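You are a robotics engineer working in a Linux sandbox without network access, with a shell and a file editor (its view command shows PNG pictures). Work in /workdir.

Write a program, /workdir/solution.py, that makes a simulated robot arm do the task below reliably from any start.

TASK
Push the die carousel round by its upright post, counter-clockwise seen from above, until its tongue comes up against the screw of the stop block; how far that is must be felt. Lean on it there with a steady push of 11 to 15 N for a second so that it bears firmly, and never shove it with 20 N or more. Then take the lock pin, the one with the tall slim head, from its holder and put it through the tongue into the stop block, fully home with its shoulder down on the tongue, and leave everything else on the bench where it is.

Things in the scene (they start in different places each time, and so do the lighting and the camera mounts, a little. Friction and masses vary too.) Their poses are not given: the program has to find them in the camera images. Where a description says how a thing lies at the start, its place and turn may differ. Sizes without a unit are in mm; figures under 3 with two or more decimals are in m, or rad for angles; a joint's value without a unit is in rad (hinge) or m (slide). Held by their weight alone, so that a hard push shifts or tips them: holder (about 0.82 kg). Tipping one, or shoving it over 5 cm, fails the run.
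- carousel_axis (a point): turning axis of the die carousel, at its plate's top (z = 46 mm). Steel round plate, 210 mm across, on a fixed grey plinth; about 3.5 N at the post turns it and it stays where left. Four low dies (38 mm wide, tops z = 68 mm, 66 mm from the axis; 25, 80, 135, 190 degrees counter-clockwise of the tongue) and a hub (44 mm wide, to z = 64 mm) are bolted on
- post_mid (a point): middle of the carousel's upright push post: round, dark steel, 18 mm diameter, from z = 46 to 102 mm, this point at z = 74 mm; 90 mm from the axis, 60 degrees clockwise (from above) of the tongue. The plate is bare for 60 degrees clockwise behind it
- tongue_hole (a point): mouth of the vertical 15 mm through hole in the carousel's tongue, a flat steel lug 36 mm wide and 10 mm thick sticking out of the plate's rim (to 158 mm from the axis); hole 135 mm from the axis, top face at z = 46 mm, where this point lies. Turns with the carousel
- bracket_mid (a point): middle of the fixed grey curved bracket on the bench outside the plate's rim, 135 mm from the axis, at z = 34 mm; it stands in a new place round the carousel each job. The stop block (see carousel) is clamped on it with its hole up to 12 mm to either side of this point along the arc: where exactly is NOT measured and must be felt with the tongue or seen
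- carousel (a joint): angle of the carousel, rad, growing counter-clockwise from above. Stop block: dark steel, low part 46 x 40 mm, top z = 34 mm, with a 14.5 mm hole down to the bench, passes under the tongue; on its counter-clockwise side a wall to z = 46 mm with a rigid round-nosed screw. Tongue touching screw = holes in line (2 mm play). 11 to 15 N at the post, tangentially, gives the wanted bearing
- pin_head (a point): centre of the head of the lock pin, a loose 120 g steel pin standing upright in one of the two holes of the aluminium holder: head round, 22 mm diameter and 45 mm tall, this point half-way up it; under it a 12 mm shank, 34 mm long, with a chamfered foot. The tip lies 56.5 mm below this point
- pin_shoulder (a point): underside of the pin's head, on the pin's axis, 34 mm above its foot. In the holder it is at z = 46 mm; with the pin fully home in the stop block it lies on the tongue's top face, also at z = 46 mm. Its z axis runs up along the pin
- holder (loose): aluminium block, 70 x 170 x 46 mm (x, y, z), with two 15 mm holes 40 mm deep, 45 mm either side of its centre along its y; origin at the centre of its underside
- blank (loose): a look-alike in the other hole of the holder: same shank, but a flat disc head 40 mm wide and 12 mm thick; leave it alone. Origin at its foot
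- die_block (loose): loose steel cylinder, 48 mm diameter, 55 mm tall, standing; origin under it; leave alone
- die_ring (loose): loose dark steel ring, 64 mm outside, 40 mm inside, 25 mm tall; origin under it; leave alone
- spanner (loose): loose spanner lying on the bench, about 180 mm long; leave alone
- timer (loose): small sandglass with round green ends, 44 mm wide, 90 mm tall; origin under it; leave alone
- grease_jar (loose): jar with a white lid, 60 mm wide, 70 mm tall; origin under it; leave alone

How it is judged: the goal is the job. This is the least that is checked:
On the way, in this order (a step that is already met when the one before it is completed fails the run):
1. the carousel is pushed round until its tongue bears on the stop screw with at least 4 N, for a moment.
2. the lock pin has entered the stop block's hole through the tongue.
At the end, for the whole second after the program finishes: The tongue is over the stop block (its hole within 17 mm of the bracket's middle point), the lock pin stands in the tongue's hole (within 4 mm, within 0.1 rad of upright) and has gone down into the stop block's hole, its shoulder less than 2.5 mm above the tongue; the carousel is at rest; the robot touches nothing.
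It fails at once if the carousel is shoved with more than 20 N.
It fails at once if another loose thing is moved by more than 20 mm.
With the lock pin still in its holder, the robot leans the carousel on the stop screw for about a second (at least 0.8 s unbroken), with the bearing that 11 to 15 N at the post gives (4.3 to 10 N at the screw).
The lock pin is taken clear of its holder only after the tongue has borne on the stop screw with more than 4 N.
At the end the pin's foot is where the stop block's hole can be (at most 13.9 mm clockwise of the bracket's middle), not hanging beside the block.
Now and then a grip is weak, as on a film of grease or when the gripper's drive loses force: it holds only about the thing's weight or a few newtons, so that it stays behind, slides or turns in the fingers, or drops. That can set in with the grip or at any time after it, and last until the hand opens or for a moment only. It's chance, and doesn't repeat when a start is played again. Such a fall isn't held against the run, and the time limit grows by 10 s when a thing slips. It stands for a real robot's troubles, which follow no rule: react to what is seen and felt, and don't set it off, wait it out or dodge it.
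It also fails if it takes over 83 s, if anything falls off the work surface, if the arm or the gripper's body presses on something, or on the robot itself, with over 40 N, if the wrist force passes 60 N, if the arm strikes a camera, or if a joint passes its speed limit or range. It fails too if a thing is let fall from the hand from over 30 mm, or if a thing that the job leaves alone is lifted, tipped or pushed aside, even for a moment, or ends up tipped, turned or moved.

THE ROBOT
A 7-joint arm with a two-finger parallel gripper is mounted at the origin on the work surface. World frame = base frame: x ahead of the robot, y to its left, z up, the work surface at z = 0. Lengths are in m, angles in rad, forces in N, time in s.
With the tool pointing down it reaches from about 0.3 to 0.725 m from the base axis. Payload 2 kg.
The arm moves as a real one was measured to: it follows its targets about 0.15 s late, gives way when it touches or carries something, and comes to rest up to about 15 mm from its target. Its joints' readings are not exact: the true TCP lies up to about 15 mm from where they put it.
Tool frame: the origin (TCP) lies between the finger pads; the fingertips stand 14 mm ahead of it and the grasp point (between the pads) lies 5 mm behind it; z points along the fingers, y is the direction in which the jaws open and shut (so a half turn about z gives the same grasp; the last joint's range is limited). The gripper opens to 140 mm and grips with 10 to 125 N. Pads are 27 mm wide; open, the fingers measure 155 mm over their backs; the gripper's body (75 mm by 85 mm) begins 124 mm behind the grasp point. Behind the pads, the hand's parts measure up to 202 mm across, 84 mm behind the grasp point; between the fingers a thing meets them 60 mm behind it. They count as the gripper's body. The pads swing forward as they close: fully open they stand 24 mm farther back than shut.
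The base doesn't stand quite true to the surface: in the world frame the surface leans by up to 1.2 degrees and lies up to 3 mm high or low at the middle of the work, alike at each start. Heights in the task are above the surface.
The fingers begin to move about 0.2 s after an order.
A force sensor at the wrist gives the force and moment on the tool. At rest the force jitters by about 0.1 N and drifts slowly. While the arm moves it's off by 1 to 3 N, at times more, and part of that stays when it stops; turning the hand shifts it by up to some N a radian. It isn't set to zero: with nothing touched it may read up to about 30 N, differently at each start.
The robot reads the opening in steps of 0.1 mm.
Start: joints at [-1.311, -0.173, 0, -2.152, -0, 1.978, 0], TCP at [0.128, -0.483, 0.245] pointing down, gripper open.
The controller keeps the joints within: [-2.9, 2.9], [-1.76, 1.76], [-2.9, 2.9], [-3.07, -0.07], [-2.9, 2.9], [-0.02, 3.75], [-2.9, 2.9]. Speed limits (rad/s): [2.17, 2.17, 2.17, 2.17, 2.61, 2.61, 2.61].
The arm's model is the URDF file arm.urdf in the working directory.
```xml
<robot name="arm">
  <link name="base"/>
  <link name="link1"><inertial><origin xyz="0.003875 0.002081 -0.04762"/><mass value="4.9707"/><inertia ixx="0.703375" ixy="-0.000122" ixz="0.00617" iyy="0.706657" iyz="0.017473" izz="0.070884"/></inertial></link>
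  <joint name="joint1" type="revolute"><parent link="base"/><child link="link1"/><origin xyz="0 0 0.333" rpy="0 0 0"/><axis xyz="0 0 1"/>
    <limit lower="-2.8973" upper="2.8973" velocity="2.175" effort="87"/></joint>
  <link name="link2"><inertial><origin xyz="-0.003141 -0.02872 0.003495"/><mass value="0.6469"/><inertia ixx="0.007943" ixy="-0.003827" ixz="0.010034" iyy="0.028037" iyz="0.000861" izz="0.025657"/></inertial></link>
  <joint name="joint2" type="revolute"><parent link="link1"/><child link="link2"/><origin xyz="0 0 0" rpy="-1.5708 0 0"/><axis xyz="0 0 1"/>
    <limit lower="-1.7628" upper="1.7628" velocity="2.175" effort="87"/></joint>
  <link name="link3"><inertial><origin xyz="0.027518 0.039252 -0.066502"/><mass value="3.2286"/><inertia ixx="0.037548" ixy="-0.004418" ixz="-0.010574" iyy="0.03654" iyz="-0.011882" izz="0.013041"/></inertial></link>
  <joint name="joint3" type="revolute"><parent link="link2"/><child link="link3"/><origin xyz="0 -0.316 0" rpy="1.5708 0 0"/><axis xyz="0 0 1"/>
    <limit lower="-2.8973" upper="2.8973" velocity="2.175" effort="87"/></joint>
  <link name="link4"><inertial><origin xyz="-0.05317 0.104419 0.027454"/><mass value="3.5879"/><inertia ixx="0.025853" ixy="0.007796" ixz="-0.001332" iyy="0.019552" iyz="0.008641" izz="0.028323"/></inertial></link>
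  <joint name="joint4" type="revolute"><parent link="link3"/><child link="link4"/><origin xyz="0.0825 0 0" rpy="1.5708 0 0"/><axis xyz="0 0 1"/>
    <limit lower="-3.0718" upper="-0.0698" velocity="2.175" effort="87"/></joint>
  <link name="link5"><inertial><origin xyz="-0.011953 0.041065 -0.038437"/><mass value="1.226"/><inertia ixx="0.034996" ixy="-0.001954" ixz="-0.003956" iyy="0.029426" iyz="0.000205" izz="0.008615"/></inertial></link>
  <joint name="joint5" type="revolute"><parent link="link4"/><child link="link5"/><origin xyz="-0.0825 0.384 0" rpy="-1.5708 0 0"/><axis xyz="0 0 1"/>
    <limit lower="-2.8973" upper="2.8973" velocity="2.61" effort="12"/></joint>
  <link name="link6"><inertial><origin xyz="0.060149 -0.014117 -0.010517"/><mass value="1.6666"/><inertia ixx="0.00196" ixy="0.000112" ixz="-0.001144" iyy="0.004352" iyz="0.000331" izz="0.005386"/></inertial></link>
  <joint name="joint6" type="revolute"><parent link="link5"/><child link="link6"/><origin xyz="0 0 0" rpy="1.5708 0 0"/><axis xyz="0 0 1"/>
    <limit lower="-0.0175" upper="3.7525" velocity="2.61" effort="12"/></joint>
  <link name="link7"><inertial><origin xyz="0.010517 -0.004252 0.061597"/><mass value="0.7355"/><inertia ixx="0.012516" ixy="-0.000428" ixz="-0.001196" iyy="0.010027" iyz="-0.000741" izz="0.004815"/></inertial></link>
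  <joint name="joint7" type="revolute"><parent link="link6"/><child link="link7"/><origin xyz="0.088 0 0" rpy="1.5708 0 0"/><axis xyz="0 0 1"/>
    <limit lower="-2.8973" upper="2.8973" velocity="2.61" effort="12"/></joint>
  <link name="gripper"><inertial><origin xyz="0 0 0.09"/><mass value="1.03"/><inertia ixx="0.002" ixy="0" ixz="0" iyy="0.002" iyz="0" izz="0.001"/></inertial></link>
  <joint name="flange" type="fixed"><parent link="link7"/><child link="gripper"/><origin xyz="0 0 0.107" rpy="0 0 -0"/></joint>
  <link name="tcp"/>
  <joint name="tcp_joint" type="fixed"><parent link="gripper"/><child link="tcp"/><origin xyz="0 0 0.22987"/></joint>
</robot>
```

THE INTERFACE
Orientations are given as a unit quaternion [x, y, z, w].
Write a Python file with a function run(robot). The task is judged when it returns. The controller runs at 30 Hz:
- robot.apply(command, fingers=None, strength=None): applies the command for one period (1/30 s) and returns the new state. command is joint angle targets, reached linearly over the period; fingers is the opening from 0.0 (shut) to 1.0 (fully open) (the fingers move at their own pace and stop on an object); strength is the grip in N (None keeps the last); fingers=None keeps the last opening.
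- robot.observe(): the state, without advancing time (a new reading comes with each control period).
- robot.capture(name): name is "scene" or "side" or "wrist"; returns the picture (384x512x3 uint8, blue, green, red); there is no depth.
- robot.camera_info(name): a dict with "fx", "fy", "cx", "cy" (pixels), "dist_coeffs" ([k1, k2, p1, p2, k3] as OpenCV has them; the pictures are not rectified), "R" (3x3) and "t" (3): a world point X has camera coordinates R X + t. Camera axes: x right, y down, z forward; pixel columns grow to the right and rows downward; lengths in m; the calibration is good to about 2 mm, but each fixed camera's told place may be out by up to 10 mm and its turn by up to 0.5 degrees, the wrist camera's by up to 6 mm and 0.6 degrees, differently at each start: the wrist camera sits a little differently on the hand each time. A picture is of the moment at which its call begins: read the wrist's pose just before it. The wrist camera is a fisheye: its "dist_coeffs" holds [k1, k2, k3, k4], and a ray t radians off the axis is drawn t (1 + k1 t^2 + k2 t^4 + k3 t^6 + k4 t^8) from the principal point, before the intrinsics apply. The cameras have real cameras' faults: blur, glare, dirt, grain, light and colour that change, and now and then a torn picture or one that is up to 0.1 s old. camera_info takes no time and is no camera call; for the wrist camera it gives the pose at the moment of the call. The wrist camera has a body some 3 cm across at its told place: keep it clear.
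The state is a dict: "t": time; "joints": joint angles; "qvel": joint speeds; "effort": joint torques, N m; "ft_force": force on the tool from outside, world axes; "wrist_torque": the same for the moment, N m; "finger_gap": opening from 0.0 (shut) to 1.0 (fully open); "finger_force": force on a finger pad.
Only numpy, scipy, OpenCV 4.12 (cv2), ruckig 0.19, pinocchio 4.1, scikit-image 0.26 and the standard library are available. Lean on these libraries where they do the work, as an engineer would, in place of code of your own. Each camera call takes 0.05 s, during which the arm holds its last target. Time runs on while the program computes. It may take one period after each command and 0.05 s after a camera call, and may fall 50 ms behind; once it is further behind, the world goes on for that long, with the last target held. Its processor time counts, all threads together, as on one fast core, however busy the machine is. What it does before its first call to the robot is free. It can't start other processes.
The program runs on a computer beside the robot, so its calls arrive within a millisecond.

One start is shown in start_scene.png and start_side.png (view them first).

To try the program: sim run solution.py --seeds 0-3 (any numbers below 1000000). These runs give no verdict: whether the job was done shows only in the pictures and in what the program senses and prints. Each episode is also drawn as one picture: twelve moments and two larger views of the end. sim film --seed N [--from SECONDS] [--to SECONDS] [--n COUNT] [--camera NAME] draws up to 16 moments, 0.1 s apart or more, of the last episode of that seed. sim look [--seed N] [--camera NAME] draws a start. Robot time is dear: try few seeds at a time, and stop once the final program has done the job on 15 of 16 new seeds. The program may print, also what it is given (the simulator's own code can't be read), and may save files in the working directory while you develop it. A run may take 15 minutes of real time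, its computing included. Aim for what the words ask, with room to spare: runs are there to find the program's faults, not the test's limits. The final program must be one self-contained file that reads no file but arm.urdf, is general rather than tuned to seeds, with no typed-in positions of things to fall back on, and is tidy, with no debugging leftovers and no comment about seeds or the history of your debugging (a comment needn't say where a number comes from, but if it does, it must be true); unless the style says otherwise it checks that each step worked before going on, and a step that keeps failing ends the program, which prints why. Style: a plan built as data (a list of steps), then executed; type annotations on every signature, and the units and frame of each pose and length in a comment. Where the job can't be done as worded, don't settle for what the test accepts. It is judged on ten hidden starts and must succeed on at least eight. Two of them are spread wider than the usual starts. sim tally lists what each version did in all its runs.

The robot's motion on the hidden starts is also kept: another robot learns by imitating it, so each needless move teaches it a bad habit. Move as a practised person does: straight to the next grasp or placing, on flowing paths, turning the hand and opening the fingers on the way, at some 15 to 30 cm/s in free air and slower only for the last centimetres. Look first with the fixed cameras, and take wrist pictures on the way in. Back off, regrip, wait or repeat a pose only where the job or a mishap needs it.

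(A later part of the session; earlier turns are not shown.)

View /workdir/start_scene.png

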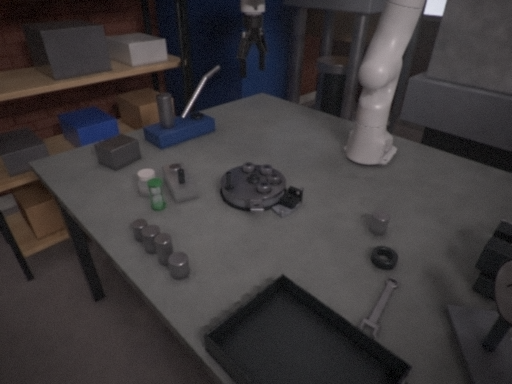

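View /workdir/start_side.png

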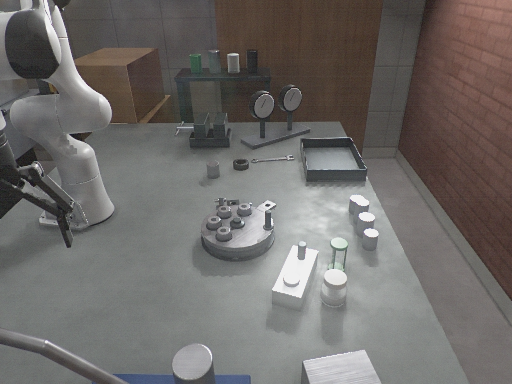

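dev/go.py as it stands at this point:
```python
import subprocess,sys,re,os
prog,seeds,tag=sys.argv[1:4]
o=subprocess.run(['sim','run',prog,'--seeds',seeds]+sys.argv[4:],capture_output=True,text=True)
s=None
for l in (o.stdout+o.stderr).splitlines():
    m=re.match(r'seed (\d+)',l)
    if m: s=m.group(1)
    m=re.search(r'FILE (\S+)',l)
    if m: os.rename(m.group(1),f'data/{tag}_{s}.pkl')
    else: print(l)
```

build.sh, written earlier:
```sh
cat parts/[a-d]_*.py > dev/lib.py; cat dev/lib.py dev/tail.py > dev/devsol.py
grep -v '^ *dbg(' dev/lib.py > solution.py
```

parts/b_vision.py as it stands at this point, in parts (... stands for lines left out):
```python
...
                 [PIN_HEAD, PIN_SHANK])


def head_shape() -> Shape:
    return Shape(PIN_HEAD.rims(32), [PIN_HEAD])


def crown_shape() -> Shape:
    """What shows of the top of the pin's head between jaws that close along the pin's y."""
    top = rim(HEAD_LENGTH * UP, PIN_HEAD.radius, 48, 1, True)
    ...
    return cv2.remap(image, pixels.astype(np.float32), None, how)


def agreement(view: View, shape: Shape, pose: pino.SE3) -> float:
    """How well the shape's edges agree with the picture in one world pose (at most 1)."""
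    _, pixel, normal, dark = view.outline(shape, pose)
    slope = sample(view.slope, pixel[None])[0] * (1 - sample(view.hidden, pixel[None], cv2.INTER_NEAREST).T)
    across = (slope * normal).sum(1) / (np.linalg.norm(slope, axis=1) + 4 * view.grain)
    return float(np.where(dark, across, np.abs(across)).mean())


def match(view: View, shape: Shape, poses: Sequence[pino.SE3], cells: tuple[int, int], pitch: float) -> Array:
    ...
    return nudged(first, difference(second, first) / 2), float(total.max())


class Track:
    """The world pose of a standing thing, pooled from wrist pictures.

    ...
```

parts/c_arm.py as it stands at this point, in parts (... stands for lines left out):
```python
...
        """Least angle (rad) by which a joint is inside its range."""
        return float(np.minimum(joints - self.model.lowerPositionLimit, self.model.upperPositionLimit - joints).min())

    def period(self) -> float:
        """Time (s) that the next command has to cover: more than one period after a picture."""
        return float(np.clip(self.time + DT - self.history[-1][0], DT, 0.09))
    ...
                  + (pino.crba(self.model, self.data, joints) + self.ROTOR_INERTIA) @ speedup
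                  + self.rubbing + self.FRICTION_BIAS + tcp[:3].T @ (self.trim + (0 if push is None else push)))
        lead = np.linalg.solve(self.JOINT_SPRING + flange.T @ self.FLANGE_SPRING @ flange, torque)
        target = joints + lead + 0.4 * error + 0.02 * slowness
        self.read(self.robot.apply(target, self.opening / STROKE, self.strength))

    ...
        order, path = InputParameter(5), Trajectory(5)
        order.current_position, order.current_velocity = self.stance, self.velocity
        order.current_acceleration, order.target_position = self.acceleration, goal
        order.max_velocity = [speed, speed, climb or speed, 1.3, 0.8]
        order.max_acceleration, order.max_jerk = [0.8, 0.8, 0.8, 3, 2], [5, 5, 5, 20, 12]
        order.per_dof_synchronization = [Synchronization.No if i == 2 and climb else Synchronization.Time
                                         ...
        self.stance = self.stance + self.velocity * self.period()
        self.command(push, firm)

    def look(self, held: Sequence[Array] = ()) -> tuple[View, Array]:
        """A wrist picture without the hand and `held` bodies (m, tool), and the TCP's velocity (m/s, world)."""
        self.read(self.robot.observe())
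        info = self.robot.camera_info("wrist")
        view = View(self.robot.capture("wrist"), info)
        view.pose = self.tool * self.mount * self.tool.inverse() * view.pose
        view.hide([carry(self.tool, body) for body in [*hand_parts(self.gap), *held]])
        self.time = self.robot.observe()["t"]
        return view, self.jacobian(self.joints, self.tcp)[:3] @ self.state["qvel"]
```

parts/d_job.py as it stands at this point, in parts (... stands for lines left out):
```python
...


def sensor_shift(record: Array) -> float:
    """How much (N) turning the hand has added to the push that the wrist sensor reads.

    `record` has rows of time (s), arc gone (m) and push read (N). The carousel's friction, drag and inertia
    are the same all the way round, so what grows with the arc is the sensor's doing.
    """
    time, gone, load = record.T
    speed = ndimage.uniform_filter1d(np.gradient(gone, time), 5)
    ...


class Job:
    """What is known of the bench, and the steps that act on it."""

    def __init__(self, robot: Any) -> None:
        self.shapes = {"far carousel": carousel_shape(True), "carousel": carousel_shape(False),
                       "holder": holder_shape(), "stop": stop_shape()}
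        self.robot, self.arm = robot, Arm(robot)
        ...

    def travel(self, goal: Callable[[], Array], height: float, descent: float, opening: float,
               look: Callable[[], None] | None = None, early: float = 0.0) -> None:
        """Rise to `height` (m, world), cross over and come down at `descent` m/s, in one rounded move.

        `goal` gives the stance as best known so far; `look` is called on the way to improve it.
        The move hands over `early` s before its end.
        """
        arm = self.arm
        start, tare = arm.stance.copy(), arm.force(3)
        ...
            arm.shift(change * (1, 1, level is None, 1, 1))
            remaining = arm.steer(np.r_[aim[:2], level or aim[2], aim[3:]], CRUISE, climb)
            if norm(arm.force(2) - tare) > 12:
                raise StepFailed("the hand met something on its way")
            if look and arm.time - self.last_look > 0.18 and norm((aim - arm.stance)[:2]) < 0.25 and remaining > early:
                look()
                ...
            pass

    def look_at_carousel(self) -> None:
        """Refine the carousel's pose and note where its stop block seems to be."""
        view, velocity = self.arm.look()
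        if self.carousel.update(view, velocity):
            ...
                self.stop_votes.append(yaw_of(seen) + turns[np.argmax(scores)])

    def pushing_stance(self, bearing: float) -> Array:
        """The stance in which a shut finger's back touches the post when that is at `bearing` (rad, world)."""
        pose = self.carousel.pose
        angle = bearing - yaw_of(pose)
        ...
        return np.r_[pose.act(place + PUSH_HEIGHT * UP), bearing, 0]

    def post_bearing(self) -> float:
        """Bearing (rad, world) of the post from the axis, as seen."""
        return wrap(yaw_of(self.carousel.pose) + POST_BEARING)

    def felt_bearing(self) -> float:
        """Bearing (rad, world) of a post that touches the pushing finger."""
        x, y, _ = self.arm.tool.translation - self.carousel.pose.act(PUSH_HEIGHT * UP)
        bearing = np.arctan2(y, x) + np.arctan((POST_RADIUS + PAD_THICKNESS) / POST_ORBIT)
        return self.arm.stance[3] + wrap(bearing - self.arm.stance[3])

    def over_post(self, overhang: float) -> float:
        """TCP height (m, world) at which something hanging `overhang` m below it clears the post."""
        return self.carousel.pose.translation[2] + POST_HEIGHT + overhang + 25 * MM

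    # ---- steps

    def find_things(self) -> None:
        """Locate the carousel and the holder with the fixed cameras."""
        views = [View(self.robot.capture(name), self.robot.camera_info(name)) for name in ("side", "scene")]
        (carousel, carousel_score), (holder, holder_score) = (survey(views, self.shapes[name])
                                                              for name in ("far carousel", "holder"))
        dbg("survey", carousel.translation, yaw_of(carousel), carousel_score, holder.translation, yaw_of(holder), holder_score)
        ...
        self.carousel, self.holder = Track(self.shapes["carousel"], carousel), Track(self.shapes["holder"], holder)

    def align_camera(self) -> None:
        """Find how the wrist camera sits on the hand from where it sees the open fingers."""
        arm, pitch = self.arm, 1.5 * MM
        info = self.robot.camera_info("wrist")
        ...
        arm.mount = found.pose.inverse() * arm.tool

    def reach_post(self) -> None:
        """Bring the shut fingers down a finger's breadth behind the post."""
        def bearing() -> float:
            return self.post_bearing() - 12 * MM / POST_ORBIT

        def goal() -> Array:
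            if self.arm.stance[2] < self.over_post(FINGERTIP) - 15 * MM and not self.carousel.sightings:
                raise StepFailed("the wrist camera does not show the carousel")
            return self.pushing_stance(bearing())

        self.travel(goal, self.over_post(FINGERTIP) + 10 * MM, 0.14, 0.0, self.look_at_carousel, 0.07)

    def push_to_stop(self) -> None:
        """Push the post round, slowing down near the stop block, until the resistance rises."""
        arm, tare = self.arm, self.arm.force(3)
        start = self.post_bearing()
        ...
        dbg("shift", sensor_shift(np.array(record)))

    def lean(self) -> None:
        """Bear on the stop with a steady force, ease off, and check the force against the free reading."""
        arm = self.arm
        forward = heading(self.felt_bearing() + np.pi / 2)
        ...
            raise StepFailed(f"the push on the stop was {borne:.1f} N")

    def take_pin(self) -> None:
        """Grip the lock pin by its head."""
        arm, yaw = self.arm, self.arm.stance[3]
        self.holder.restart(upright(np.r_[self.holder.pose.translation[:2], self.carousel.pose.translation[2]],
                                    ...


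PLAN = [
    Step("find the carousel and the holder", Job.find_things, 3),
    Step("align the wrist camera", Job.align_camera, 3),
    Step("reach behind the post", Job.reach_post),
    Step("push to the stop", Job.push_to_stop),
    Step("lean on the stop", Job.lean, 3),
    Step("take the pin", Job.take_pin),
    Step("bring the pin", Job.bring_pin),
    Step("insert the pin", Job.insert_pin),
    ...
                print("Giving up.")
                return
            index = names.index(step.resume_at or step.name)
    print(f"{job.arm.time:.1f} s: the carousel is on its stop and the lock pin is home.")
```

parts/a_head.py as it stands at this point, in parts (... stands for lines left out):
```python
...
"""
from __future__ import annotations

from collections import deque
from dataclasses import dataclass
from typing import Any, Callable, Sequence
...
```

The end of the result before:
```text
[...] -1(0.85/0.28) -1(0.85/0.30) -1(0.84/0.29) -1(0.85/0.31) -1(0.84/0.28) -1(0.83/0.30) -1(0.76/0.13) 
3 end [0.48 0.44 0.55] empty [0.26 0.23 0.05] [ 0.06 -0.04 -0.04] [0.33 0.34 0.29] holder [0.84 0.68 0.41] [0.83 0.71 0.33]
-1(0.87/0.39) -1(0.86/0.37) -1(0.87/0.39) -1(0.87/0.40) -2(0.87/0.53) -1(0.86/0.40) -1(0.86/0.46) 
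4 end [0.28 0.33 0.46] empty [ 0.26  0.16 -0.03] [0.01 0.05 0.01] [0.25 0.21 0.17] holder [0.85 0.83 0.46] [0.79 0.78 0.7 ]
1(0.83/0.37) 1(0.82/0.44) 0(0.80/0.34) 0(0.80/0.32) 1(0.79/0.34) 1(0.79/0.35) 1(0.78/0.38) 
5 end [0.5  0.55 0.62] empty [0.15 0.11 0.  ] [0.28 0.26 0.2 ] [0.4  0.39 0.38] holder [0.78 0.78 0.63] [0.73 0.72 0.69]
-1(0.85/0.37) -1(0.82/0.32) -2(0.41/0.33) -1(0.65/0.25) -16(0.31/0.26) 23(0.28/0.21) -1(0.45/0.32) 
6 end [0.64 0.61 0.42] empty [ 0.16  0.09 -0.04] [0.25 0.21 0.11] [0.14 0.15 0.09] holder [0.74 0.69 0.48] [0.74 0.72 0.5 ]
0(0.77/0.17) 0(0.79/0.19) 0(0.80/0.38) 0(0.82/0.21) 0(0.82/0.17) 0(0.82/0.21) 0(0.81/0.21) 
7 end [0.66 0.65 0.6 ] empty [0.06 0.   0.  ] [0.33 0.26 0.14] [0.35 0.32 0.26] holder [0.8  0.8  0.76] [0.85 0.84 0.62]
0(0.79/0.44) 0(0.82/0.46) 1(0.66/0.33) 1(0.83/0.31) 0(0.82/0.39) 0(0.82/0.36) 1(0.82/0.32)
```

```bash
cd /workdir; python3 - <<'E'
def between(s,a,b,new): i=s.index(a);j=s.index(b,i);return s[:i]+new+s[j:]
p='parts/b_vision.py';s=open(p).read()
s=between(s,"def head_shape","def crown_shape",'''def head_shapes() -> list[Shape]:
    """The standing pin's head from above: dark all over, or only on top where its side mirrors the ground."""
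    return [Shape(PIN_HEAD.rims(32), [PIN_HEAD]), Shape(rim(HEAD_LENGTH * UP, PIN_HEAD.radius, 32, 0, True))]


''')
s=s.replace('''class Track:''','''def find_lying(shape: Shape, wrist: View, now: Sequence[View], before: Sequence[Sequence[View]],
               centres: Sequence[Array]) -> tuple[pino.SE3, float, float]:
    """Search round `centres` (m, world) for a lying thing that the fixed cameras see `now` but did not `before`.

    Gives its world pose, how new it is to the fixed cameras, and how well the wrist camera shows it.
    """
    pitch, cells, results = 4 * MM, (65, 65), []
    on_side = pino.SE3(pino.rpy.rpyToMatrix(0, np.pi / 2, 0), np.zeros(3))
    for centre in centres:
        poses = [upright(centre, yaw) * on_side for yaw in np.radians(np.arange(0, 360, 15))]
        shown, new = match(wrist, shape, poses, cells, pitch), 0.0
        for view, *older in zip(now, *before):
            old = np.max([match(earlier, shape, poses, cells, pitch) for earlier in older], 0, initial=0)
            new = new + ndimage.maximum_filter(match(view, shape, poses, cells, pitch) - old, (1, 9, 9))
        peak = (shown + new).argmax()
        results.append((best_match(shown + new, poses, pitch)[0], float(new.flat[peak]), float(shown.flat[peak])))
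    return max(results, key=lambda result: result[1] + result[2])


class Track:''')
open(p,'w').write(s)

p='parts/c_arm.py';s=open(p).read()
s=s.replace("0.4 * error + 0.02 * slowness","0.25 * error + 0.03 * slowness").replace("7 * error","6 * error")
s=s.replace('''    def period(self)''','''    def can_go(self, stance: Array) -> bool:
        """Whether the straight way to a stance keeps well off the joints' limits and singular postures."""
        joints = self.joints
        for between in np.linspace(self.stance, stance, 21)[1:]:
            joints, last = self.solve(between, joints), joints
            if self.joint_room(joints) < 0.12 or np.abs(joints - last).max() > 0.25 or joints[3] > -0.9:
                return False
        return True

    def period(self)''')
s=s.replace('''    def look(self''','''    def halt(self) -> None:
        """Brake, and take the reference back to the hand if something holds it up."""
        while norm(self.velocity) > 0.01:
            self.glide(self.velocity * 0.7)
        rest = np.r_[self.tool.translation, self.stance[3:]]
        stuck = norm(self.state["qvel"]) < 0.05 and norm(rest - self.stance) > 4 * MM
        while self.steer(rest if stuck else self.stance, 0.15) and stuck:
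            pass

    def look(self''')
s=s.replace("while self.steer(rest if stuck else self.stance, 0.15) and stuck:","while stuck and self.steer(rest, 0.15):")
s=between(s,"    def look(self","        self.read(self.robot.observe())",'''    def look(self) -> tuple[View, Array]:
        """A wrist picture, and the TCP's velocity (m/s, world) when it was taken."""
''')
s=s.replace("        view.hide([carry(self.tool, body) for body in [*hand_parts(self.gap), *held]])\n","        view.hide([carry(self.tool, body) for body in hand_parts(self.gap)])\n")
s=s.replace("climb or speed, 1.3, 0.8]","climb or speed, 1.1, 0.6]")
open(p,'w').write(s)
E
cat > parts/d_job.py <<'E'
# ---------------------------------------------------------------- the job

CRUISE = 0.27                     # m/s in free air
LEAN = 13.0                       # N at the post, against the stop
TURNING_FORCE = 3.5               # N at the post, while the carousel turns
PUSH_HEIGHT = 51 * MM             # TCP above the plate: only the flat end of the finger meets the post
GRIP_HEIGHT = 24 * MM             # TCP along the pin, from its shoulder
PIN_OPENING = 52 * MM
IN_TONGUE, IN_BLOCK = 7 * MM, 22 * MM     # depths of the pin's foot below the tongue's top that prove entry
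LIMP, LEVEL = np.zeros((3, 3)), np.diag([1.0, 1.0, 0.0])


def sensor_shift(record: Array) -> float:
    """How much (N) turning the hand has added to the push that the wrist sensor reads.

    `record` has rows of time (s), arc gone (m) and push read (N). The carousel's friction, drag and inertia
    are the same all the way round, so what grows with the arc is the sensor's doing.
    """
    time, gone, load = record.T
    free = (gone > 6 * MM) & (gone < gone[-1] - 4 * MM)
    if not free.any():
        return 0.0
    speed = ndimage.uniform_filter1d(np.gradient(gone, time), 5)
    terms = np.c_[gone / POST_ORBIT, np.ones_like(time), speed, np.gradient(speed, time)]
    usual, spread = np.array([0, TURNING_FORCE, 12, 3]), np.array([1.2, 0.8, 4, 1.5])
    design, rest = terms[free] * spread, load[free] - terms[free] @ usual
    return float(np.linalg.solve(design.T @ design + np.eye(4), design.T @ rest)[0] * spread[0] * terms[-1, 0])


class Job:
    """What is known of the bench, and the steps that act on it."""

    carousel: Track
    holder: Track
    pin_site: Track                    # what the pin is to be taken from,
    pin_offset: Array                  # and where its shoulder is in that thing's frame, m
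    gripped: pino.SE3                  # the pin in the tool frame, as it was gripped
    slides: list[float]                # m it has been seen to have slid down in the fingers since
    unloaded: Array                    # N, world: the wrist sensor's reading off the post

    def __init__(self, robot: Any) -> None:
        self.shapes = {"far carousel": carousel_shape(True), "carousel": carousel_shape(False),
                       "holder": holder_shape(), "stop": stop_shape(), "pin": pin_shape(), "crown": crown_shape()}
        self.robot, self.arm = robot, Arm(robot)
        self.stop_votes: list[float] = []      # rad, world: the post's bearing at the stop, as seen
        self.bench_views: list[list[View]] = []    # from the fixed cameras, while the pin is in its holder

    # ---- moving

    def travel(self, goal: Callable[[], Array], height: float, descent: float, opening: float,
               look: Callable[[], object] | None = None, early: float = 0.0) -> None:
        """Rise to `height` (m, world), cross over and come down at `descent` m/s, in one rounded move.

        `goal` gives the stance as best known so far; `look` is called on the way to improve it. The
        fingers go to `opening` (m) once they are clear. The move hands over `early` s before its end.
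        """
        arm = self.arm
        start, tare, last_look = arm.stance.copy(), arm.force(3), 0.0
        aim, aim_rate = goal(), np.zeros(5)        # follows the goal smoothly as the pictures move it
        way = np.abs(aim - start)[:2] + MM
        speed = CRUISE * way.max() / norm(way)     # m/s along the longer axis

        def advance(level: float | None, climb: float | None) -> float:
            nonlocal aim, aim_rate, last_look
            aim_rate = aim_rate + 0.4 * (6 * (goal() - aim) - aim_rate)
            aim = aim + aim_rate * arm.period()
            arm.shift(aim_rate * arm.period() * (1, 1, level is None, 1, 1))
            remaining = arm.steer(np.r_[aim[:2], level or aim[2], aim[3:]], speed, climb)
            if norm(arm.force(2) - arm.force(30)) > 8 and norm(arm.force(2) - tare) > 8:
                raise StepFailed("the hand met something on its way")
            if look and arm.time - last_look > 0.18 and norm((aim - arm.stance)[:2]) < 0.25 and remaining > early:
                look()
                last_look = arm.time
            return remaining

        while arm.stance[2] < height - 35 * MM:
            arm.steer(np.r_[start[:2], height, start[3:]], CRUISE, CRUISE)
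            tare = arm.force(3)
        while advance(height, CRUISE if start[2] < height else None) > 0.35 or arm.stance[2] < height - 20 * MM:
            if arm.stance[2] > height - 25 * MM:
                arm.opening = opening
        arm.opening = opening
        while advance(None, descent) > early:
            pass

    def move_by(self, shift: Array, speed: float) -> None:
        """Move straight by `shift` (m, world) at up to `speed` m/s."""
        goal = self.arm.stance + np.r_[shift, 0, 0]
        while self.arm.steer(goal, speed):
            pass

    def over_post(self, overhang: float) -> float:
        """TCP height (m, world) at which something hanging `overhang` m below it clears the post."""
        return self.carousel.pose.translation[2] + POST_HEIGHT + overhang + 28 * MM

    def clearance(self, stance: Array) -> float:
        """Distance (m) by which the hand's body and camera clear the bench, the carousel and the holder."""
        hand = [mm(x, y, z) for half_x, half_y, z in ((18, 45, -55), (18, 100, -85), (20, 100, -110), (42, 60, -135),
                                                      (42, 42, -170))
                for x in (-half_x, half_x) for y in np.linspace(-half_y, half_y, 9)]
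        hand += [mm(-100, y, -200) for y in (-60, -20, 20, 60)]
        points = carry(stance_pose(stance), np.array(hand))
        carousel, holder = self.carousel.pose, self.holder.pose
        drums = [(carousel.act(-DECK * UP), 1.0), (carousel.translation, 110 * MM), (carousel.act(HOLE), 55 * MM),
                 (carousel.act(22 * MM * UP), 85 * MM),
                 (carousel.act(POST_ORBIT * heading(POST_BEARING) + POST_HEIGHT * UP), 15 * MM)]
        drums += [(holder.act(mm(0, y, 12)), 48 * MM) for y in (-55, 0, 55)]     # top's middle (world), radius
        return min(np.maximum(np.linalg.norm((points - top)[:, :2], axis=1) - radius, points[:, 2] - top[2]).min()
                   for top, radius in drums)

    def first_workable(self, stances: Sequence[Array]) -> Array | None:
        """The first of the stances that is clear of things and can be reached, also from above."""
        return next((stance for stance in stances if self.clearance(stance) > 10 * MM and self.arm.can_go(stance)
                     and self.arm.can_go(np.r_[stance[:2], self.over_post(0.06), stance[3:]])), None)

    # ---- finding things

    def fixed_views(self) -> list[View]:
        """Pictures from the two fixed cameras, without the hand."""
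        views = [View(self.robot.capture(name), self.robot.camera_info(name)) for name in ("side", "scene")]
        for view in views:
            view.hide([carry(self.arm.tool, body) for body in hand_parts(self.arm.gap)])
        self.arm.read(self.robot.observe())
        return views

    def find_things(self) -> None:
        """Locate the carousel and the holder with the fixed cameras."""
        self.bench_views = [self.fixed_views()]
        carousel, carousel_score = survey(self.bench_views[0], self.shapes["far carousel"])
        holder, holder_score = survey(self.bench_views[0], self.shapes["holder"])
        dbg("survey", carousel.translation, yaw_of(carousel), carousel_score, holder.translation, yaw_of(holder), holder_score)
        if min(carousel_score, holder_score) < 0.2:
            raise StepFailed("the fixed cameras do not show them both")
        self.carousel, self.holder = Track(self.shapes["carousel"], carousel), Track(self.shapes["holder"], holder)
        self.pin_site, self.pin_offset = self.holder, PIN_SEAT

    def align_camera(self) -> None:
        """Find how the wrist camera sits on the hand from where it sees the open fingers."""
        arm, pitch = self.arm, 1.5 * MM
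        info = self.robot.camera_info("wrist")
        view = View(np.median([self.robot.capture("wrist") for _ in range(3)], 0), info)
        pads = pads_shape(arm.gap)
        start, _ = best_match(match(view, pads, [arm.tool], (8, 8), pitch), [arm.tool], pitch)
        found = fit(view, pads, start, np.diag([4 * MM, 4 * MM, 4 * MM, 0, 0, 0.006]))
        dbg("mount", arm.tool.actInv(found.pose.translation) / MM, found.support)
        if found.support < 0.6:
            raise StepFailed("it does not show the fingertips")
        arm.mount = found.pose.inverse() * arm.tool

    # ---- the carousel

    def look_at_carousel(self) -> None:
        """Refine the carousel's pose and note where its stop block seems to be."""
        view, velocity = self.arm.look()
        if self.carousel.update(view, velocity):
            seen = self.carousel.sightings[-1][0]
            turns = np.radians(np.arange(16, 200, 1.0))
            scores = [agreement(view, self.shapes["stop"], seen * upright(np.zeros(3), turn)) for turn in turns]
            dbg("v", max(scores))
            if max(scores) > 0.4:
                self.stop_votes.append(yaw_of(seen) + POST_BEARING + turns[np.argmax(scores)])

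    def post_bearing(self) -> float:
        """Bearing (rad, world) of the post from the axis, as seen."""
        return wrap(yaw_of(self.carousel.pose)) + POST_BEARING

    def felt_bearing(self) -> float:
        """Bearing (rad, world) of a post that touches the pushing finger."""
        x, y, _ = self.arm.tool.translation - self.carousel.pose.act(PUSH_HEIGHT * UP)
        bearing = np.arctan2(y, x) + np.arctan((POST_RADIUS + PAD_THICKNESS) / POST_ORBIT)
        return self.arm.stance[3] + wrap(bearing - self.arm.stance[3])

    def pushing_stance(self, bearing: float) -> Array:
        """The stance in which a shut finger's back touches the post when that is at `bearing` (rad, world)."""
        pose = self.carousel.pose
        angle = bearing - yaw_of(pose)
        place = POST_ORBIT * heading(angle) - (POST_RADIUS + PAD_THICKNESS) * heading(angle + np.pi / 2)
        return np.r_[pose.act(place + PUSH_HEIGHT * UP), bearing, 0]

    def reach_post(self) -> None:
        """Bring the shut fingers down a finger's breadth behind the post."""
        def goal() -> Array:
            if self.arm.stance[2] < self.over_post(FINGERTIP) - 5 * MM and not self.carousel.sightings:
                raise StepFailed("the wrist camera does not show the carousel")
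            return self.pushing_stance(self.post_bearing() - 12 * MM / POST_ORBIT)

        self.stop_votes = []
        self.travel(goal, self.over_post(FINGERTIP) + 10 * MM, 0.14, 0.0, self.look_at_carousel, 0.07)

    def push_to_stop(self) -> None:
        """Push the post round, slowing down near the stop block, until the resistance rises."""
        arm, tare, start = self.arm, self.arm.force(3), self.post_bearing()
        ahead = np.array([(vote - start) % (2 * np.pi) for vote in self.stop_votes[-5:]])
        seen = len(ahead) >= 2 and np.median(np.abs(ahead - np.median(ahead))) < 0.04
        expected = start + (np.median(ahead) if seen else 0.0)     # rad, world; unseen, it may come at once
        dbg("stop", np.degrees(ahead))
        speed, loads, record = 0.0, [], []                         # m/s along the arc; N on the post, world
        astray = arm.stance - self.pushing_stance(arm.stance[3])
        while True:
            bearing = self.felt_bearing()
            forward = heading(bearing + np.pi / 2)
            gone, left = (bearing - start) * POST_ORBIT, (expected - bearing) * POST_ORBIT    # m of arc
            if gone < -6 * MM and len(loads) < 10:
                tare = arm.force(len(loads) + 3)
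            loads.append(tare - arm.force())
            record.append((arm.time, gone, loads[-1] @ forward))
            turning = gone > 20 * MM
            resistance = np.median([row[2] for row in record[-20:-6] if row[1] > 3 * MM] or [5.0]) if turning else 5.0
            if np.mean(loads[-2:], 0) @ forward > resistance + (3.0 if turning and left < 8 * MM else 5.5):
                break
            if norm(loads[-1]) > 15:
                raise StepFailed("the finger caught on something")
            if bearing - start > 3.6 or (gone > 40 * MM and max(row[2] for row in record) < 1.5):
                raise StepFailed("the finger missed the post")
            wanted = np.clip(3.0 * (left - 12 * MM), 0.022, 0.1 if gone > 3 * MM else 0.04)
            speed += np.clip(wanted - speed, -0.25 * DT, 0.2 * DT)
            astray *= 0.8
            goal = self.pushing_stance(arm.stance[3] + speed * arm.period() / POST_ORBIT) + astray
            push = TURNING_FORCE * np.clip(gone / (3 * MM) + 1, 0, 1) * forward
            arm.glide((goal - arm.stance) / arm.period(), push, np.eye(3) - np.outer(forward, forward))
        dbg("felt", np.degrees(bearing - start), left / MM, resistance, sensor_shift(np.array(record)))
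        self.unloaded = tare - sensor_shift(np.array(record)) * forward

    def lean(self) -> None:
        """Bear on the stop with a steady force, ease off, and check the force against the free reading."""
        arm, start = self.arm, self.felt_bearing()
        forward = heading(start + np.pi / 2)
        push, steady, deadline = TURNING_FORCE * forward, 0, arm.time + 6
        while steady * DT < 1.2:
            shortfall = LEAN * forward - (self.unloaded - arm.force(2))
            along = shortfall @ forward
            push = push + DT * (4.5 * min(along, 4.0) * forward + shortfall - along * forward)
            steady = steady + 1 if abs(along) < 1.2 else 0
            if (self.felt_bearing() - start) * POST_ORBIT > 14 * MM:
                raise StepFailed("the carousel gave way, so that was not the stop")
            if arm.time > deadline or norm(push) > 28:
                raise StepFailed("the push would not settle")
            arm.glide(np.zeros(3), push, LIMP)
            if steady == 15:
                self.bench_views[1:] = [self.fixed_views()]
        loaded, turn = arm.force(25), self.felt_bearing() - self.post_bearing()
        self.carousel.restart(self.carousel.pose * upright(np.zeros(3), turn), 8 * MM)
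        self.move_by(arm.tool.translation - 7 * MM * forward - arm.stance[:3], 0.05)
        for _ in range(4):
            arm.command()
        self.unloaded = arm.force(4)
        borne = (self.unloaded - loaded) @ forward
        dbg("lean", borne, self.unloaded - loaded, push)
        if abs(borne - LEAN) > 1.8:
            raise StepFailed(f"the push was {borne:.1f} N")

    def leave_post(self) -> None:
        """After a mishap at the post: back away from it and rise clear."""
        if self.arm.stance[2] < self.over_post(FINGERTIP):
            self.move_by(-5 * MM * heading(self.arm.stance[3] + np.pi / 2), 0.05)
            self.move_by((self.over_post(FINGERTIP) + 30 * MM - self.arm.stance[2]) * UP, 0.2)

    # ---- the pin

    def holding(self) -> bool:
        return abs(self.arm.gap - 2 * HEAD_RADIUS) < 6 * MM and self.arm.opening == 0

    def check_grip(self) -> None:
        if not self.holding():
            raise StepFailed("it slipped out of the fingers")

    def held(self) -> pino.SE3:
        """The pin in the tool frame, allowing for a slide that is plain to see."""
        slide = np.median(self.slides[-3:]) if self.slides else 0.0
        return self.gripped * upright(-slide * (abs(slide) > 3 * MM) * UP, 0)

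    def placing_stance(self, yaw: float, tilt: float, offset: Array) -> Array:
        """The stance (`yaw`, `tilt` in rad) that has the pin's foot `offset` (m, world) from the hole's mouth."""
        stance = np.r_[0, 0, 0, yaw, tilt]
        foot = stance_pose(stance).act(self.held().act(-SHANK_LENGTH * UP))
        return np.r_[self.carousel.pose.act(HOLE) + offset - foot, yaw, tilt]

    def look_with_pin(self) -> None:
        """Refine the carousel's pose and see whether the pin has slid in the fingers."""
        view, velocity = self.arm.look()
        gripped = self.arm.tool * self.gripped
        slides = np.arange(-26, 34, 1.5) * MM
        scores = [agreement(view, self.shapes["crown"], gripped * upright(-slide * UP, 0), False) for slide in slides]
        if max(scores) > 0.55:
            self.slides.append(slides[np.argmax(scores)])
        view.hide([carry(self.arm.tool * self.held(), part.rims(8)[:, PLACE]) for part in (PIN_HEAD, PIN_SHANK)])
        self.carousel.update(view, velocity)

    def pin_stands(self, view: View, site: Track, offset: Array) -> bool:
        """Whether a wrist picture shows the pin standing at `offset` (m, the site's frame)."""
        poses = [site.pose * upright(offset + rise * UP, 0) for rise in (0, 20 * MM)]
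        score = max(match(view, shape, poses, (3, 3), MM).max() for shape in head_shapes())
        dbg("stands", float(score))
        return bool(score > 0.5)

    def grasping_stance(self, yaw: float, tilt: float) -> Array:
        """The stance (`yaw`, `tilt` in rad) that has the pads on the pin's head, standing or lying."""
        pose = self.pin_site.pose
        if self.pin_site in (self.holder, self.carousel):
            return np.r_[pose.act(self.pin_offset + GRIP_HEIGHT * UP), yaw, tilt]
        lowest = PAD_WIDTH / 2 * abs(np.sin(tilt)) + FINGERTIP * np.cos(tilt)      # m below the TCP
        return np.r_[pose.act((GRIP_HEIGHT + 4 * MM) * UP) + (lowest + 3 * MM - HEAD_RADIUS) * UP, yaw, tilt]

    def choose_grasp(self) -> Array:
        """Yaw and tilt (rad). A lying pin is taken aslant, so that the opposite slant stands it up."""
        yaw = self.arm.stance[3]
        if self.pin_site in (self.holder, self.carousel):
            ways = [(yaw + turn, 0.0) for turn in (0, -0.6, 0.6, -1.2, 1.2)]
        else:
            x, y, _ = self.pin_site.pose.rotation[:, 2]
            ways = [(yaw + wrap(np.arctan2(side * y, side * x) - yaw) + lap, side * np.radians(tilt))
                    for side in (1, -1) for tilt in (40, 30, 50, 22) for lap in (0, 2 * np.pi, -2 * np.pi)]
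        stance = self.first_workable([self.grasping_stance(*way) for way in ways])
        if stance is None and self.pin_site not in (self.holder, self.carousel):
            raise StepFailed("it lies where the hand cannot get at it")
        return np.array(ways[0]) if stance is None else stance[3:]

    def take_pin(self) -> None:
        """Grip the lock pin by its head."""
        arm, site, way = self.arm, self.pin_site, self.choose_grasp()

        def goal() -> Array:
            stance = self.grasping_stance(*way)
            if norm((arm.stance - stance)[:3]) < 50 * MM and not site.sightings:
                raise StepFailed("the wrist camera does not show it")
            return stance

        self.travel(goal, self.over_post(FINGERTIP), 0.12, PIN_OPENING, lambda: site.update(*arm.look()), 0.12)
        arm.opening, deadline = 0.0, arm.time + 0.9
        while arm.time < deadline and not (self.holding() and arm.state["finger_force"] > 20):
            arm.steer(goal(), 0.05)
        # The jaws centre the pin and turn it into their plane.
        seen = arm.tool.inverse() * site.pose
        middle, axis = seen.act(self.pin_offset + GRIP_HEIGHT * UP), seen.rotation[:, 2]
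        self.gripped = pino.SE3(pino.rpy.rpyToMatrix(0, np.arctan2(axis[0], axis[2]), 0), middle * (1, 0, 1))
        self.gripped, self.slides = self.gripped * upright(-GRIP_HEIGHT * UP, 0), []
        dbg("grip", arm.gap / MM, arm.state["finger_force"], middle / MM, axis, way)
        if not self.holding():
            raise StepFailed("the fingers did not close on its head")

    def bring_pin(self) -> None:
        """Carry the pin over the post and bring it down, upright, to just above the tongue's hole."""
        arm = self.arm
        if self.pin_site is self.carousel:         # gripped where it had dropped in: it only needs pressing home
            self.pin_site = self.holder
            self.look_with_pin()
            return
        yaw, tilt = arm.stance[3], 0.0
        axis = self.gripped.rotation[:, 2]
        if abs(axis[0]) > 0.2:
            tilt = np.arctan2(-axis[0], -axis[2])
            turns = sorted(np.radians(np.arange(-270, 271, 15)), key=abs)
            stance = self.first_workable([self.placing_stance(yaw + turn, tilt, -SHANK_LENGTH * UP) for turn in turns])
            if stance is None:
                raise StepFailed("the arm cannot stand it up over the hole")
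            yaw = stance[3]

        def goal() -> Array:
            self.check_grip()
            return self.placing_stance(yaw, tilt, 9 * MM * UP)

        self.travel(goal, self.over_post(GRIP_HEIGHT + SHANK_LENGTH), 0.13, 0.0, self.look_with_pin, 0.12)
        dbg("over", yaw, tilt, np.array(self.slides) / MM, len(self.carousel.sightings))
        if not self.carousel.sightings:
            raise StepFailed("the wrist camera does not show the tongue")

    def lower_pin(self, shift: Array) -> float:
        """Lower the pin `shift` (m, world) off the seen hole until it stops; gives its foot's depth (m).

        Once it touches, the hand yields sideways, so that the pin finds the hole without turning the carousel.
        If it stops on the block under the tongue, it is made to push the tongue back against the screw.
        """
        arm, foot = self.arm, self.held().act(-SHANK_LENGTH * UP)
        mouth, (_, onward, plumb) = self.carousel.pose.act(HOLE) + shift, self.carousel.pose.rotation.T
        tare, touched, nudge = arm.force(3), False, 0.0
        stalled: list[float] = []                  # depths (m) since the pin began to bear
        for period in range(round(8 / DT)):
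            self.check_grip()
            depth, load = (mouth - arm.tool.act(foot))[2], arm.force(2) - tare
            dbg("ins", (mouth - arm.tool.act(foot)) / MM, load)
            if period < 6 and depth < -4 * MM and norm(load) < 1.5:
                tare = arm.force(period + 3)
            touched = touched or norm(load) > 1.8 or depth > 3 * MM
            stalled = stalled + [depth] if load[2] > 1.8 else []
            if depth > IN_BLOCK and (len(stalled) > 12 or (load[2] > 4 and depth > SHANK_LENGTH - 6 * MM)):
                break
            if len(stalled) > 14 and depth < IN_TONGUE or len(stalled) > 90:
                break
            if len(stalled) > 8 and IN_TONGUE < depth < IN_BLOCK:
                nudge = 6.0
            elif depth > IN_BLOCK:
                nudge = 0.0
            if touched:
                side = LEVEL @ (load + nudge * onward)
                side *= 4 * MM * max(0, 1 - 0.8 / (norm(side) + 1e-9))
            else:
                side = 5 * LEVEL @ (mouth - arm.tool.rotation @ foot - arm.stance[:3])
            speed = 0.05 if 5 * MM < depth < 22 * MM and not nudge else 0.025
            limit = 7.0 if depth > IN_BLOCK else 2.5 if nudge else 3.5
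            arm.glide(side - speed * np.clip(1 - load[2] / limit, -0.6, 1) * plumb, firm=LIMP if touched else LEVEL)
        dbg("lowered", (mouth - shift - arm.tool.act(foot)) / MM, load, arm.state["finger_force"])
        return float(depth)

    def insert_pin(self) -> None:
        """Put the pin in until its shoulder bears; if it lands beside the hole, try round about."""
        arm = self.arm
        shifts = [np.zeros(3)] + [radius * heading(arm.stance[3] + np.radians(angle)) for radius, angles in (
            (4 * MM, (0, 180, 120, 60, 300, 240)), (8 * MM, (180, 0, 30, 330, 210, 150))) for angle in angles]
        for shift, following in zip(shifts, shifts[1:] + shifts[:1]):
            depth = self.lower_pin(shift)
            if depth > IN_BLOCK:
                return
            if depth > IN_TONGUE:
                raise StepFailed("it went through the tongue but not into the block")
            self.move_by(arm.tool.translation + 6 * MM * UP - arm.stance[:3], 0.08)
            self.slides = self.slides[-1:]
            self.look_with_pin()
            self.move_by(LEVEL @ (self.placing_stance(*arm.stance[3:], following) - arm.stance)[:3], 0.05)
        raise StepFailed("it would not enter the tongue's hole")

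    def let_go(self) -> None:
        """Open, draw the hand back, and see that the pin stands in the tongue."""
        arm = self.arm
        arm.opening, rest, deadline = PIN_OPENING, np.r_[arm.tool.translation, arm.stance[3:]], arm.time + 1
        while arm.gap < 2 * HEAD_RADIUS + 6 * MM and arm.time < deadline:
            arm.steer(rest, 0.05)
        self.move_by(-70 * MM * arm.tool.rotation[:, 2], 0.2)
        if not any(self.pin_stands(arm.look()[0], self.carousel, HOLE) for _ in range(3)):
            raise StepFailed("the pin is not seen standing in the tongue")

    def find_pin(self) -> None:
        """After a mishap: rise clear with open fingers and see where the pin has got to."""
        arm = self.arm
        arm.opening, deadline = PIN_OPENING, arm.time + 1
        while arm.gap < 2 * HEAD_RADIUS + 6 * MM and arm.time < deadline:
            arm.command()
        self.move_by(max(self.over_post(FINGERTIP) - arm.stance[2], 0) * UP, 0.2)
        for _ in range(4):
            view, velocity = arm.look()
            for site, offset in ((self.holder, PIN_SEAT), (self.carousel, HOLE)):
                near = norm(LEVEL @ (site.pose.act(offset) - arm.tool.translation)) < 0.15
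                if near and site.update(view, velocity) and self.pin_stands(view, site, offset):
                    self.pin_site, self.pin_offset = site, offset
                    return
            deck = np.mean([site.pose.translation[2] for site in (self.carousel, self.holder)])
            centres = [np.r_[arm.stance[:2], deck + HEAD_RADIUS - drop] for drop in (DECK, 0)]
            pose, new, shown = find_lying(self.shapes["pin"], view, self.fixed_views(), self.bench_views, centres)
            dbg("lying", pose.translation, pose.rotation[:, 2], new, shown)
            self.pin_site, self.pin_offset = Track(self.shapes["pin"], pose), np.zeros(3)
            if shown > 0.35 and new > 0.3 and self.pin_site.update(*arm.look()):
                return
            lookout = np.r_[(pose.translation + 70 * MM * heading(arm.stance[3]))[:2], self.over_post(0.06),
                            arm.stance[3], 0]
            if arm.can_go(lookout):
                self.travel(lookout.copy, lookout[2], CRUISE, PIN_OPENING)
        raise StepFailed("it is nowhere to be seen")


@dataclass(frozen=True)
class Step:
    """A step of the plan. When it fails the arm halts, and the plan goes on from `fallback`."""
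    name: str
    action: Callable[[Job], None]
    fallback: Callable[[Job], None]
    fallback_holding: Callable[[Job], None] | None = None      # instead, while the pin is still in the hand
    tries: int = 3
    mishap_only: bool = False                                  # reached only as a fallback


PLAN = [
    Step("align the wrist camera", Job.align_camera, Job.align_camera),
    Step("back away from the post", Job.leave_post, Job.leave_post, mishap_only=True),
    Step("find the carousel and the holder", Job.find_things, Job.find_things),
    Step("reach behind the post", Job.reach_post, Job.leave_post),
    Step("push the carousel to its stop", Job.push_to_stop, Job.leave_post),
    Step("lean on the stop", Job.lean, Job.leave_post),
    Step("find the pin", Job.find_pin, Job.find_pin, tries=2, mishap_only=True),
    Step("take the pin", Job.take_pin, Job.find_pin, tries=4),
    Step("bring the pin to the tongue", Job.bring_pin, Job.find_pin, Job.bring_pin, tries=5),
    Step("put the pin home", Job.insert_pin, Job.find_pin, Job.bring_pin),
    Step("leave the pin in place", Job.let_go, Job.find_pin, tries=2),
]


def run(robot: Any) -> None:
    """Carry out the plan."""
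    job = Job(robot)
    actions, failures = [step.action for step in PLAN], Counter()
    pending = deque(step for step in PLAN if not step.mishap_only)
    while pending:
        step = pending.popleft()
        try:
            dbg("STEP", step.name)
            step.action(job)
        except StepFailed as reason:
            print(f"{job.arm.time:.1f} s: could not {step.name}: {reason}.")
            job.arm.halt()
            failures[step] += 1
            if failures[step] >= step.tries:
                print(f"Giving up after {step.tries} tries to {step.name}.")
                return
            back = actions.index(job.holding() and step.fallback_holding or step.fallback)
            pending = deque([PLAN[back], *(later for later in PLAN[back + 1:] if not later.mishap_only)])
    print(f"{job.arm.time:.1f} s: the carousel is on its stop and the lock pin is home.")
E
python3 - <<'E'
p='parts/b_vision.py';s=open(p).read()
s=s.replace("def agreement(view: View, shape: Shape, pose: pino.SE3)","def agreement(view: View, shape: Shape, pose: pino.SE3, masked: bool = True)")
s=s.replace("""    slope = sample(view.slope, pixel[None])[0] * (1 - sample(view.hidden, pixel[None], cv2.INTER_NEAREST).T)
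""","""    slope = sample(view.slope, pixel[None])[0]
    if masked:
        slope *= 1 - sample(view.hidden, pixel[None], cv2.INTER_NEAREST).T
""")
s=s.replace("""    _, pixel, normal, dark = view.outline(shape, pose)
    slope = sample(view.slope, pixel[None])""","""    _, pixel, normal, dark = view.outline(shape, pose)
    if not len(pixel):
        return 0.0
    slope = sample(view.slope, pixel[None])""")
open(p,'w').write(s)
E
sed -i 's/from collections import deque/from collections import Counter, deque/' parts/a_head.py
cat > dev/inject.py <<'E'
# test-only faults; the mode is chosen per run
import json
MODES=json.load(open('dev/modes.json'))
_bring=Job.bring_pin
def pick(job):
    if 'mode' not in G:
        G['rng']=np.random.default_rng(abs(hash(tuple(job.robot.camera_info("scene")["t"]))));G['mode']=MODES[G['rng'].integers(len(MODES))]
        G['dt']={'drop':G['rng'].uniform(.6,2.2),'stay':0}.get(G['mode'],1e9);print('MODE',G['mode'],G['dt'])
def hook(job,f,g):
    pick(job)
    if hasattr(job,'gripped'):
        if 't0' not in G:
            G['t0']=job.arm.time
            if G['mode']=='off':
                e=G['rng'].uniform(2.5,5.5)*MM*heading(G['rng'].uniform(0,6.28));print('off',e/MM)
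                _act=Job.placing_stance; HOLE[:]+=e
        if G['mode']=='late' and 'x' not in G and REC['msg'][-1][1][0]=='ins': G['dt']=min(G['dt'],job.arm.time-G['t0']-.01)
        if G['t0']+G['dt']<job.arm.time<G['t0']+G['dt']+.35: return .17,g
    return f,g
G['hook']=hook
E
echo 'cat dev/devsol.py dev/inject.py > dev/injsol.py' >> dev/build.sh; sh dev/build.sh
echo '["drop"]' > dev/modes.json; python3 dev/go.py dev/injsol.py 14-17 r | grep -vE "mount|stop \[|survey|printed"
```

```text
seed 14: ran (19.31 s, 0.97 s of it while the program computed)
  peaks (forces smoothed over 0.04 s; joint_speed as a share of its limit): {'wrist_N': 13.49, 'joint_speed': 0.73}
    MODE drop 1.9140787735370113
    6.62 felt 76.120 -0.410 4.269 0.302
    8.93 lean 13.637 [-10.605   8.667   0.854] [-5.42  10.538 -1.971]
    11.97 grip 19.435 59.230 [-0.476 -0.259  0.769] [ 0.026 -0.    -1.   ] [0.821 0.   ]
    14.5 s: could not bring the pin to the tongue: it slipped out of the fingers.
    15.38 stands 0.272
    15.47 lying [0.59  0.04  0.057] [0.866 0.5   0.   ] 0.986 0.438
    17.80 grip 18.055 59.994 [ 0.247  1.79  12.205] [ 0.928 -0.006 -0.373] [0.58  0.384]
    17.8 s: could not bring the pin to the tongue: the arm cannot stand it up over the hole.
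    17.8 s: could not bring the pin to the tongue: the arm cannot stand it up over the hole.
    17.8 s: could not bring the pin to the tongue: the arm cannot stand it up over the hole.
    17.8 s: could not bring the pin to the tongue: the arm cannot stand it up over the hole.
    Giving up after 5 tries to bring the pin to the tongue.
seed 15: ran (19.01 s, 2.06 s of it while the program computed)
  peaks (forces smoothed over 0.04 s; joint_speed as a share of its limit): {'wrist_N': 13.77, 'joint_speed': 0.45}
    MODE drop 1.2062995851101599
    6.42 felt 73.429 -0.335 4.112 0.565
    8.79 lean 13.662 [ 1.68  13.629  1.069] [ 6.035  9.46  -2.405]
    11.51 grip 19.205 59.102 [-0.34  -0.336  0.594] [-0.008 -0.016 -1.   ] [-0.171  0.   ]
    13.3 s: could not bring the pin to the tongue: it slipped out of the fingers.
    14.31 lying [ 0.594 -0.069  0.012] [0. 1. 0.] 0.779 0.500
    15.66 lying [ 0.594 -0.069  0.012] [0.259 0.966 0.   ] 0.850 0.515
    16.0 s: could not take the pin: it lies where the hand cannot get at it.
    16.18 lying [ 0.594 -0.069  0.012] [0.259 0.966 0.   ] 0.849 0.468
    16.5 s: could not take the pin: it lies where the hand cannot get at it.
    16.70 lying [ 0.59  -0.073  0.012] [0.259 0.966 0.   ] 0.816 0.543
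    17.0 s: could not take the pin: it lies where the hand cannot get at it.
    17.23 lying [ 0.59  -0.073  0.012] [0.259 0.966 0.   ] 0.792 0.551
    17.6 s: could not take the pin: it lies where the hand cannot get at it.
    Giving up after 4 tries to take the pin.
seed 16: ran (34.79 s, 2.38 s of it while the program computed)
  peaks (forces smoothed over 0.04 s; joint_speed as a share of its limit): {'wrist_N': 25.54, 'joint_speed': 0.44}
    MODE drop 1.5866201728531186
    7.10 felt 102.125 1.267 3.988 -0.037
    9.47 lean 13.314 [-10.358   8.386   0.812] [-5.745  8.38  -1.702]
    12.18 grip 19.320 58.787 [-0.865 -0.29   0.849] [ 0.007 -0.006 -1.   ] [0.982 0.   ]
    14.4 s: could not bring the pin to the tongue: it slipped out of the fingers.
    15.38 stands 0.484
    15.48 lying [0.46  0.245 0.012] [1. 0. 0.] 0.888 0.107
    17.16 lying [0.463 0.243 0.012] [1. 0. 0.] 0.867 0.423
    19.6 s: could not take the pin: the hand met something on its way.
    21.43 lying [0.461 0.242 0.012] [1. 0. 0.] 0.758 0.415
    23.0 s: could not take the pin: the hand met something on its way.
    24.77 lying [0.46  0.239 0.012] [1. 0. 0.] 0.597 0.588
    26.3 s: could not take the pin: the hand met something on its way.
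    28.17 lying [0.459 0.242 0.012] [1. 0. 0.] 0.790 0.320
    30.04 stands 0.080
    30.14 lying [0.461 0.241 0.013] [1. 0. 0.] 0.745 0.428
    32.6 s: could not take the pin: the hand met something on its way.
    Giving up after 4 tries to take the pin.
seed 17: ran (41.47 s, 4.05 s of it while the program computed)
  peaks (forces smoothed over 0.04 s; joint_speed as a share of its limit): {'wrist_N': 25.09, 'joint_speed': 0.39}
    MODE drop 1.1676160874920818
    6.42 felt 95.292 0.913 4.480 0.502
    8.76 lean 13.531 [-7.268 11.502  0.97 ] [-3.603 11.587 -0.689]
    11.18 grip 19.435 58.770 [-0.592  0.283  0.589] [ 0.016 -0.014 -1.   ] [0.481 0.   ]
    13.0 s: could not bring the pin to the tongue: it slipped out of the fingers.
    13.84 stands 0.267
    13.94 lying [ 0.504 -0.101  0.058] [0.866 0.5   0.   ] 0.467 0.372
    16.3 s: could not take the pin: the hand met something on its way.
    17.90 lying [ 0.508 -0.127  0.012] [-0.707  0.707  0.   ] 0.533 0.259
    19.98 stands 0.358
    20.08 lying [ 0.504 -0.103  0.058] [0.707 0.707 0.   ] 0.534 0.346
    20.85 stands 0.314
    20.95 lying [ 0.504 -0.102  0.058] [0.707 0.707 0.   ] 0.520 0.374
    23.2 s: could not take the pin: the hand met something on its way.
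    24.86 lying [ 0.523 -0.139  0.012] [-0.707  0.707  0.   ] 0.455 0.321
    26.94 stands 0.000
    27.04 lying [ 0.505 -0.102  0.058] [0.707 0.707 0.   ] 0.544 0.363
    29.3 s: could not take the pin: the hand met something on its way.
    30.98 lying [ 0.498 -0.095  0.058] [0.707 0.707 0.   ] 0.511 0.242
    33.08 stands 0.000
    33.18 lying [ 0.501 -0.104  0.058] [0.707 0.707 0.   ] 0.483 0.395
    33.91 stands 0.025
    34.01 lying [ 0.557 -0.101  0.058] [-0.707  0.707  0.   ] 0.520 0.284
    34.94 stands 0.286
    35.04 lying [ 0.505 -0.102  0.058] [0.707 0.707 0.   ] 0.562 0.408
    36.1 s: could not find the pin: it is nowhere to be seen.
    36.14 stands 0.090
    36.24 lying [ 0.505 -0.103  0.058] [0.707 0.707 0.   ] 0.509 0.402
    36.78 stands 0.073
    36.88 lying [ 0.504 -0.104  0.058] [0.707 0.707 0.   ] 0.501 0.365
    39.2 s: could not take the pin: the hand met something on its way.
    Giving up after 4 tries to take the pin.
seed 14 drawn, picture: /workdir/pics/film_39_14.png
seed 15 drawn, picture: /workdir/pics/film_39_15.png
seed 16 drawn, picture: /workdir/pics/film_39_16.png
seed 17 drawn, picture: /workdir/pics/film_39_17.png
4 run
```

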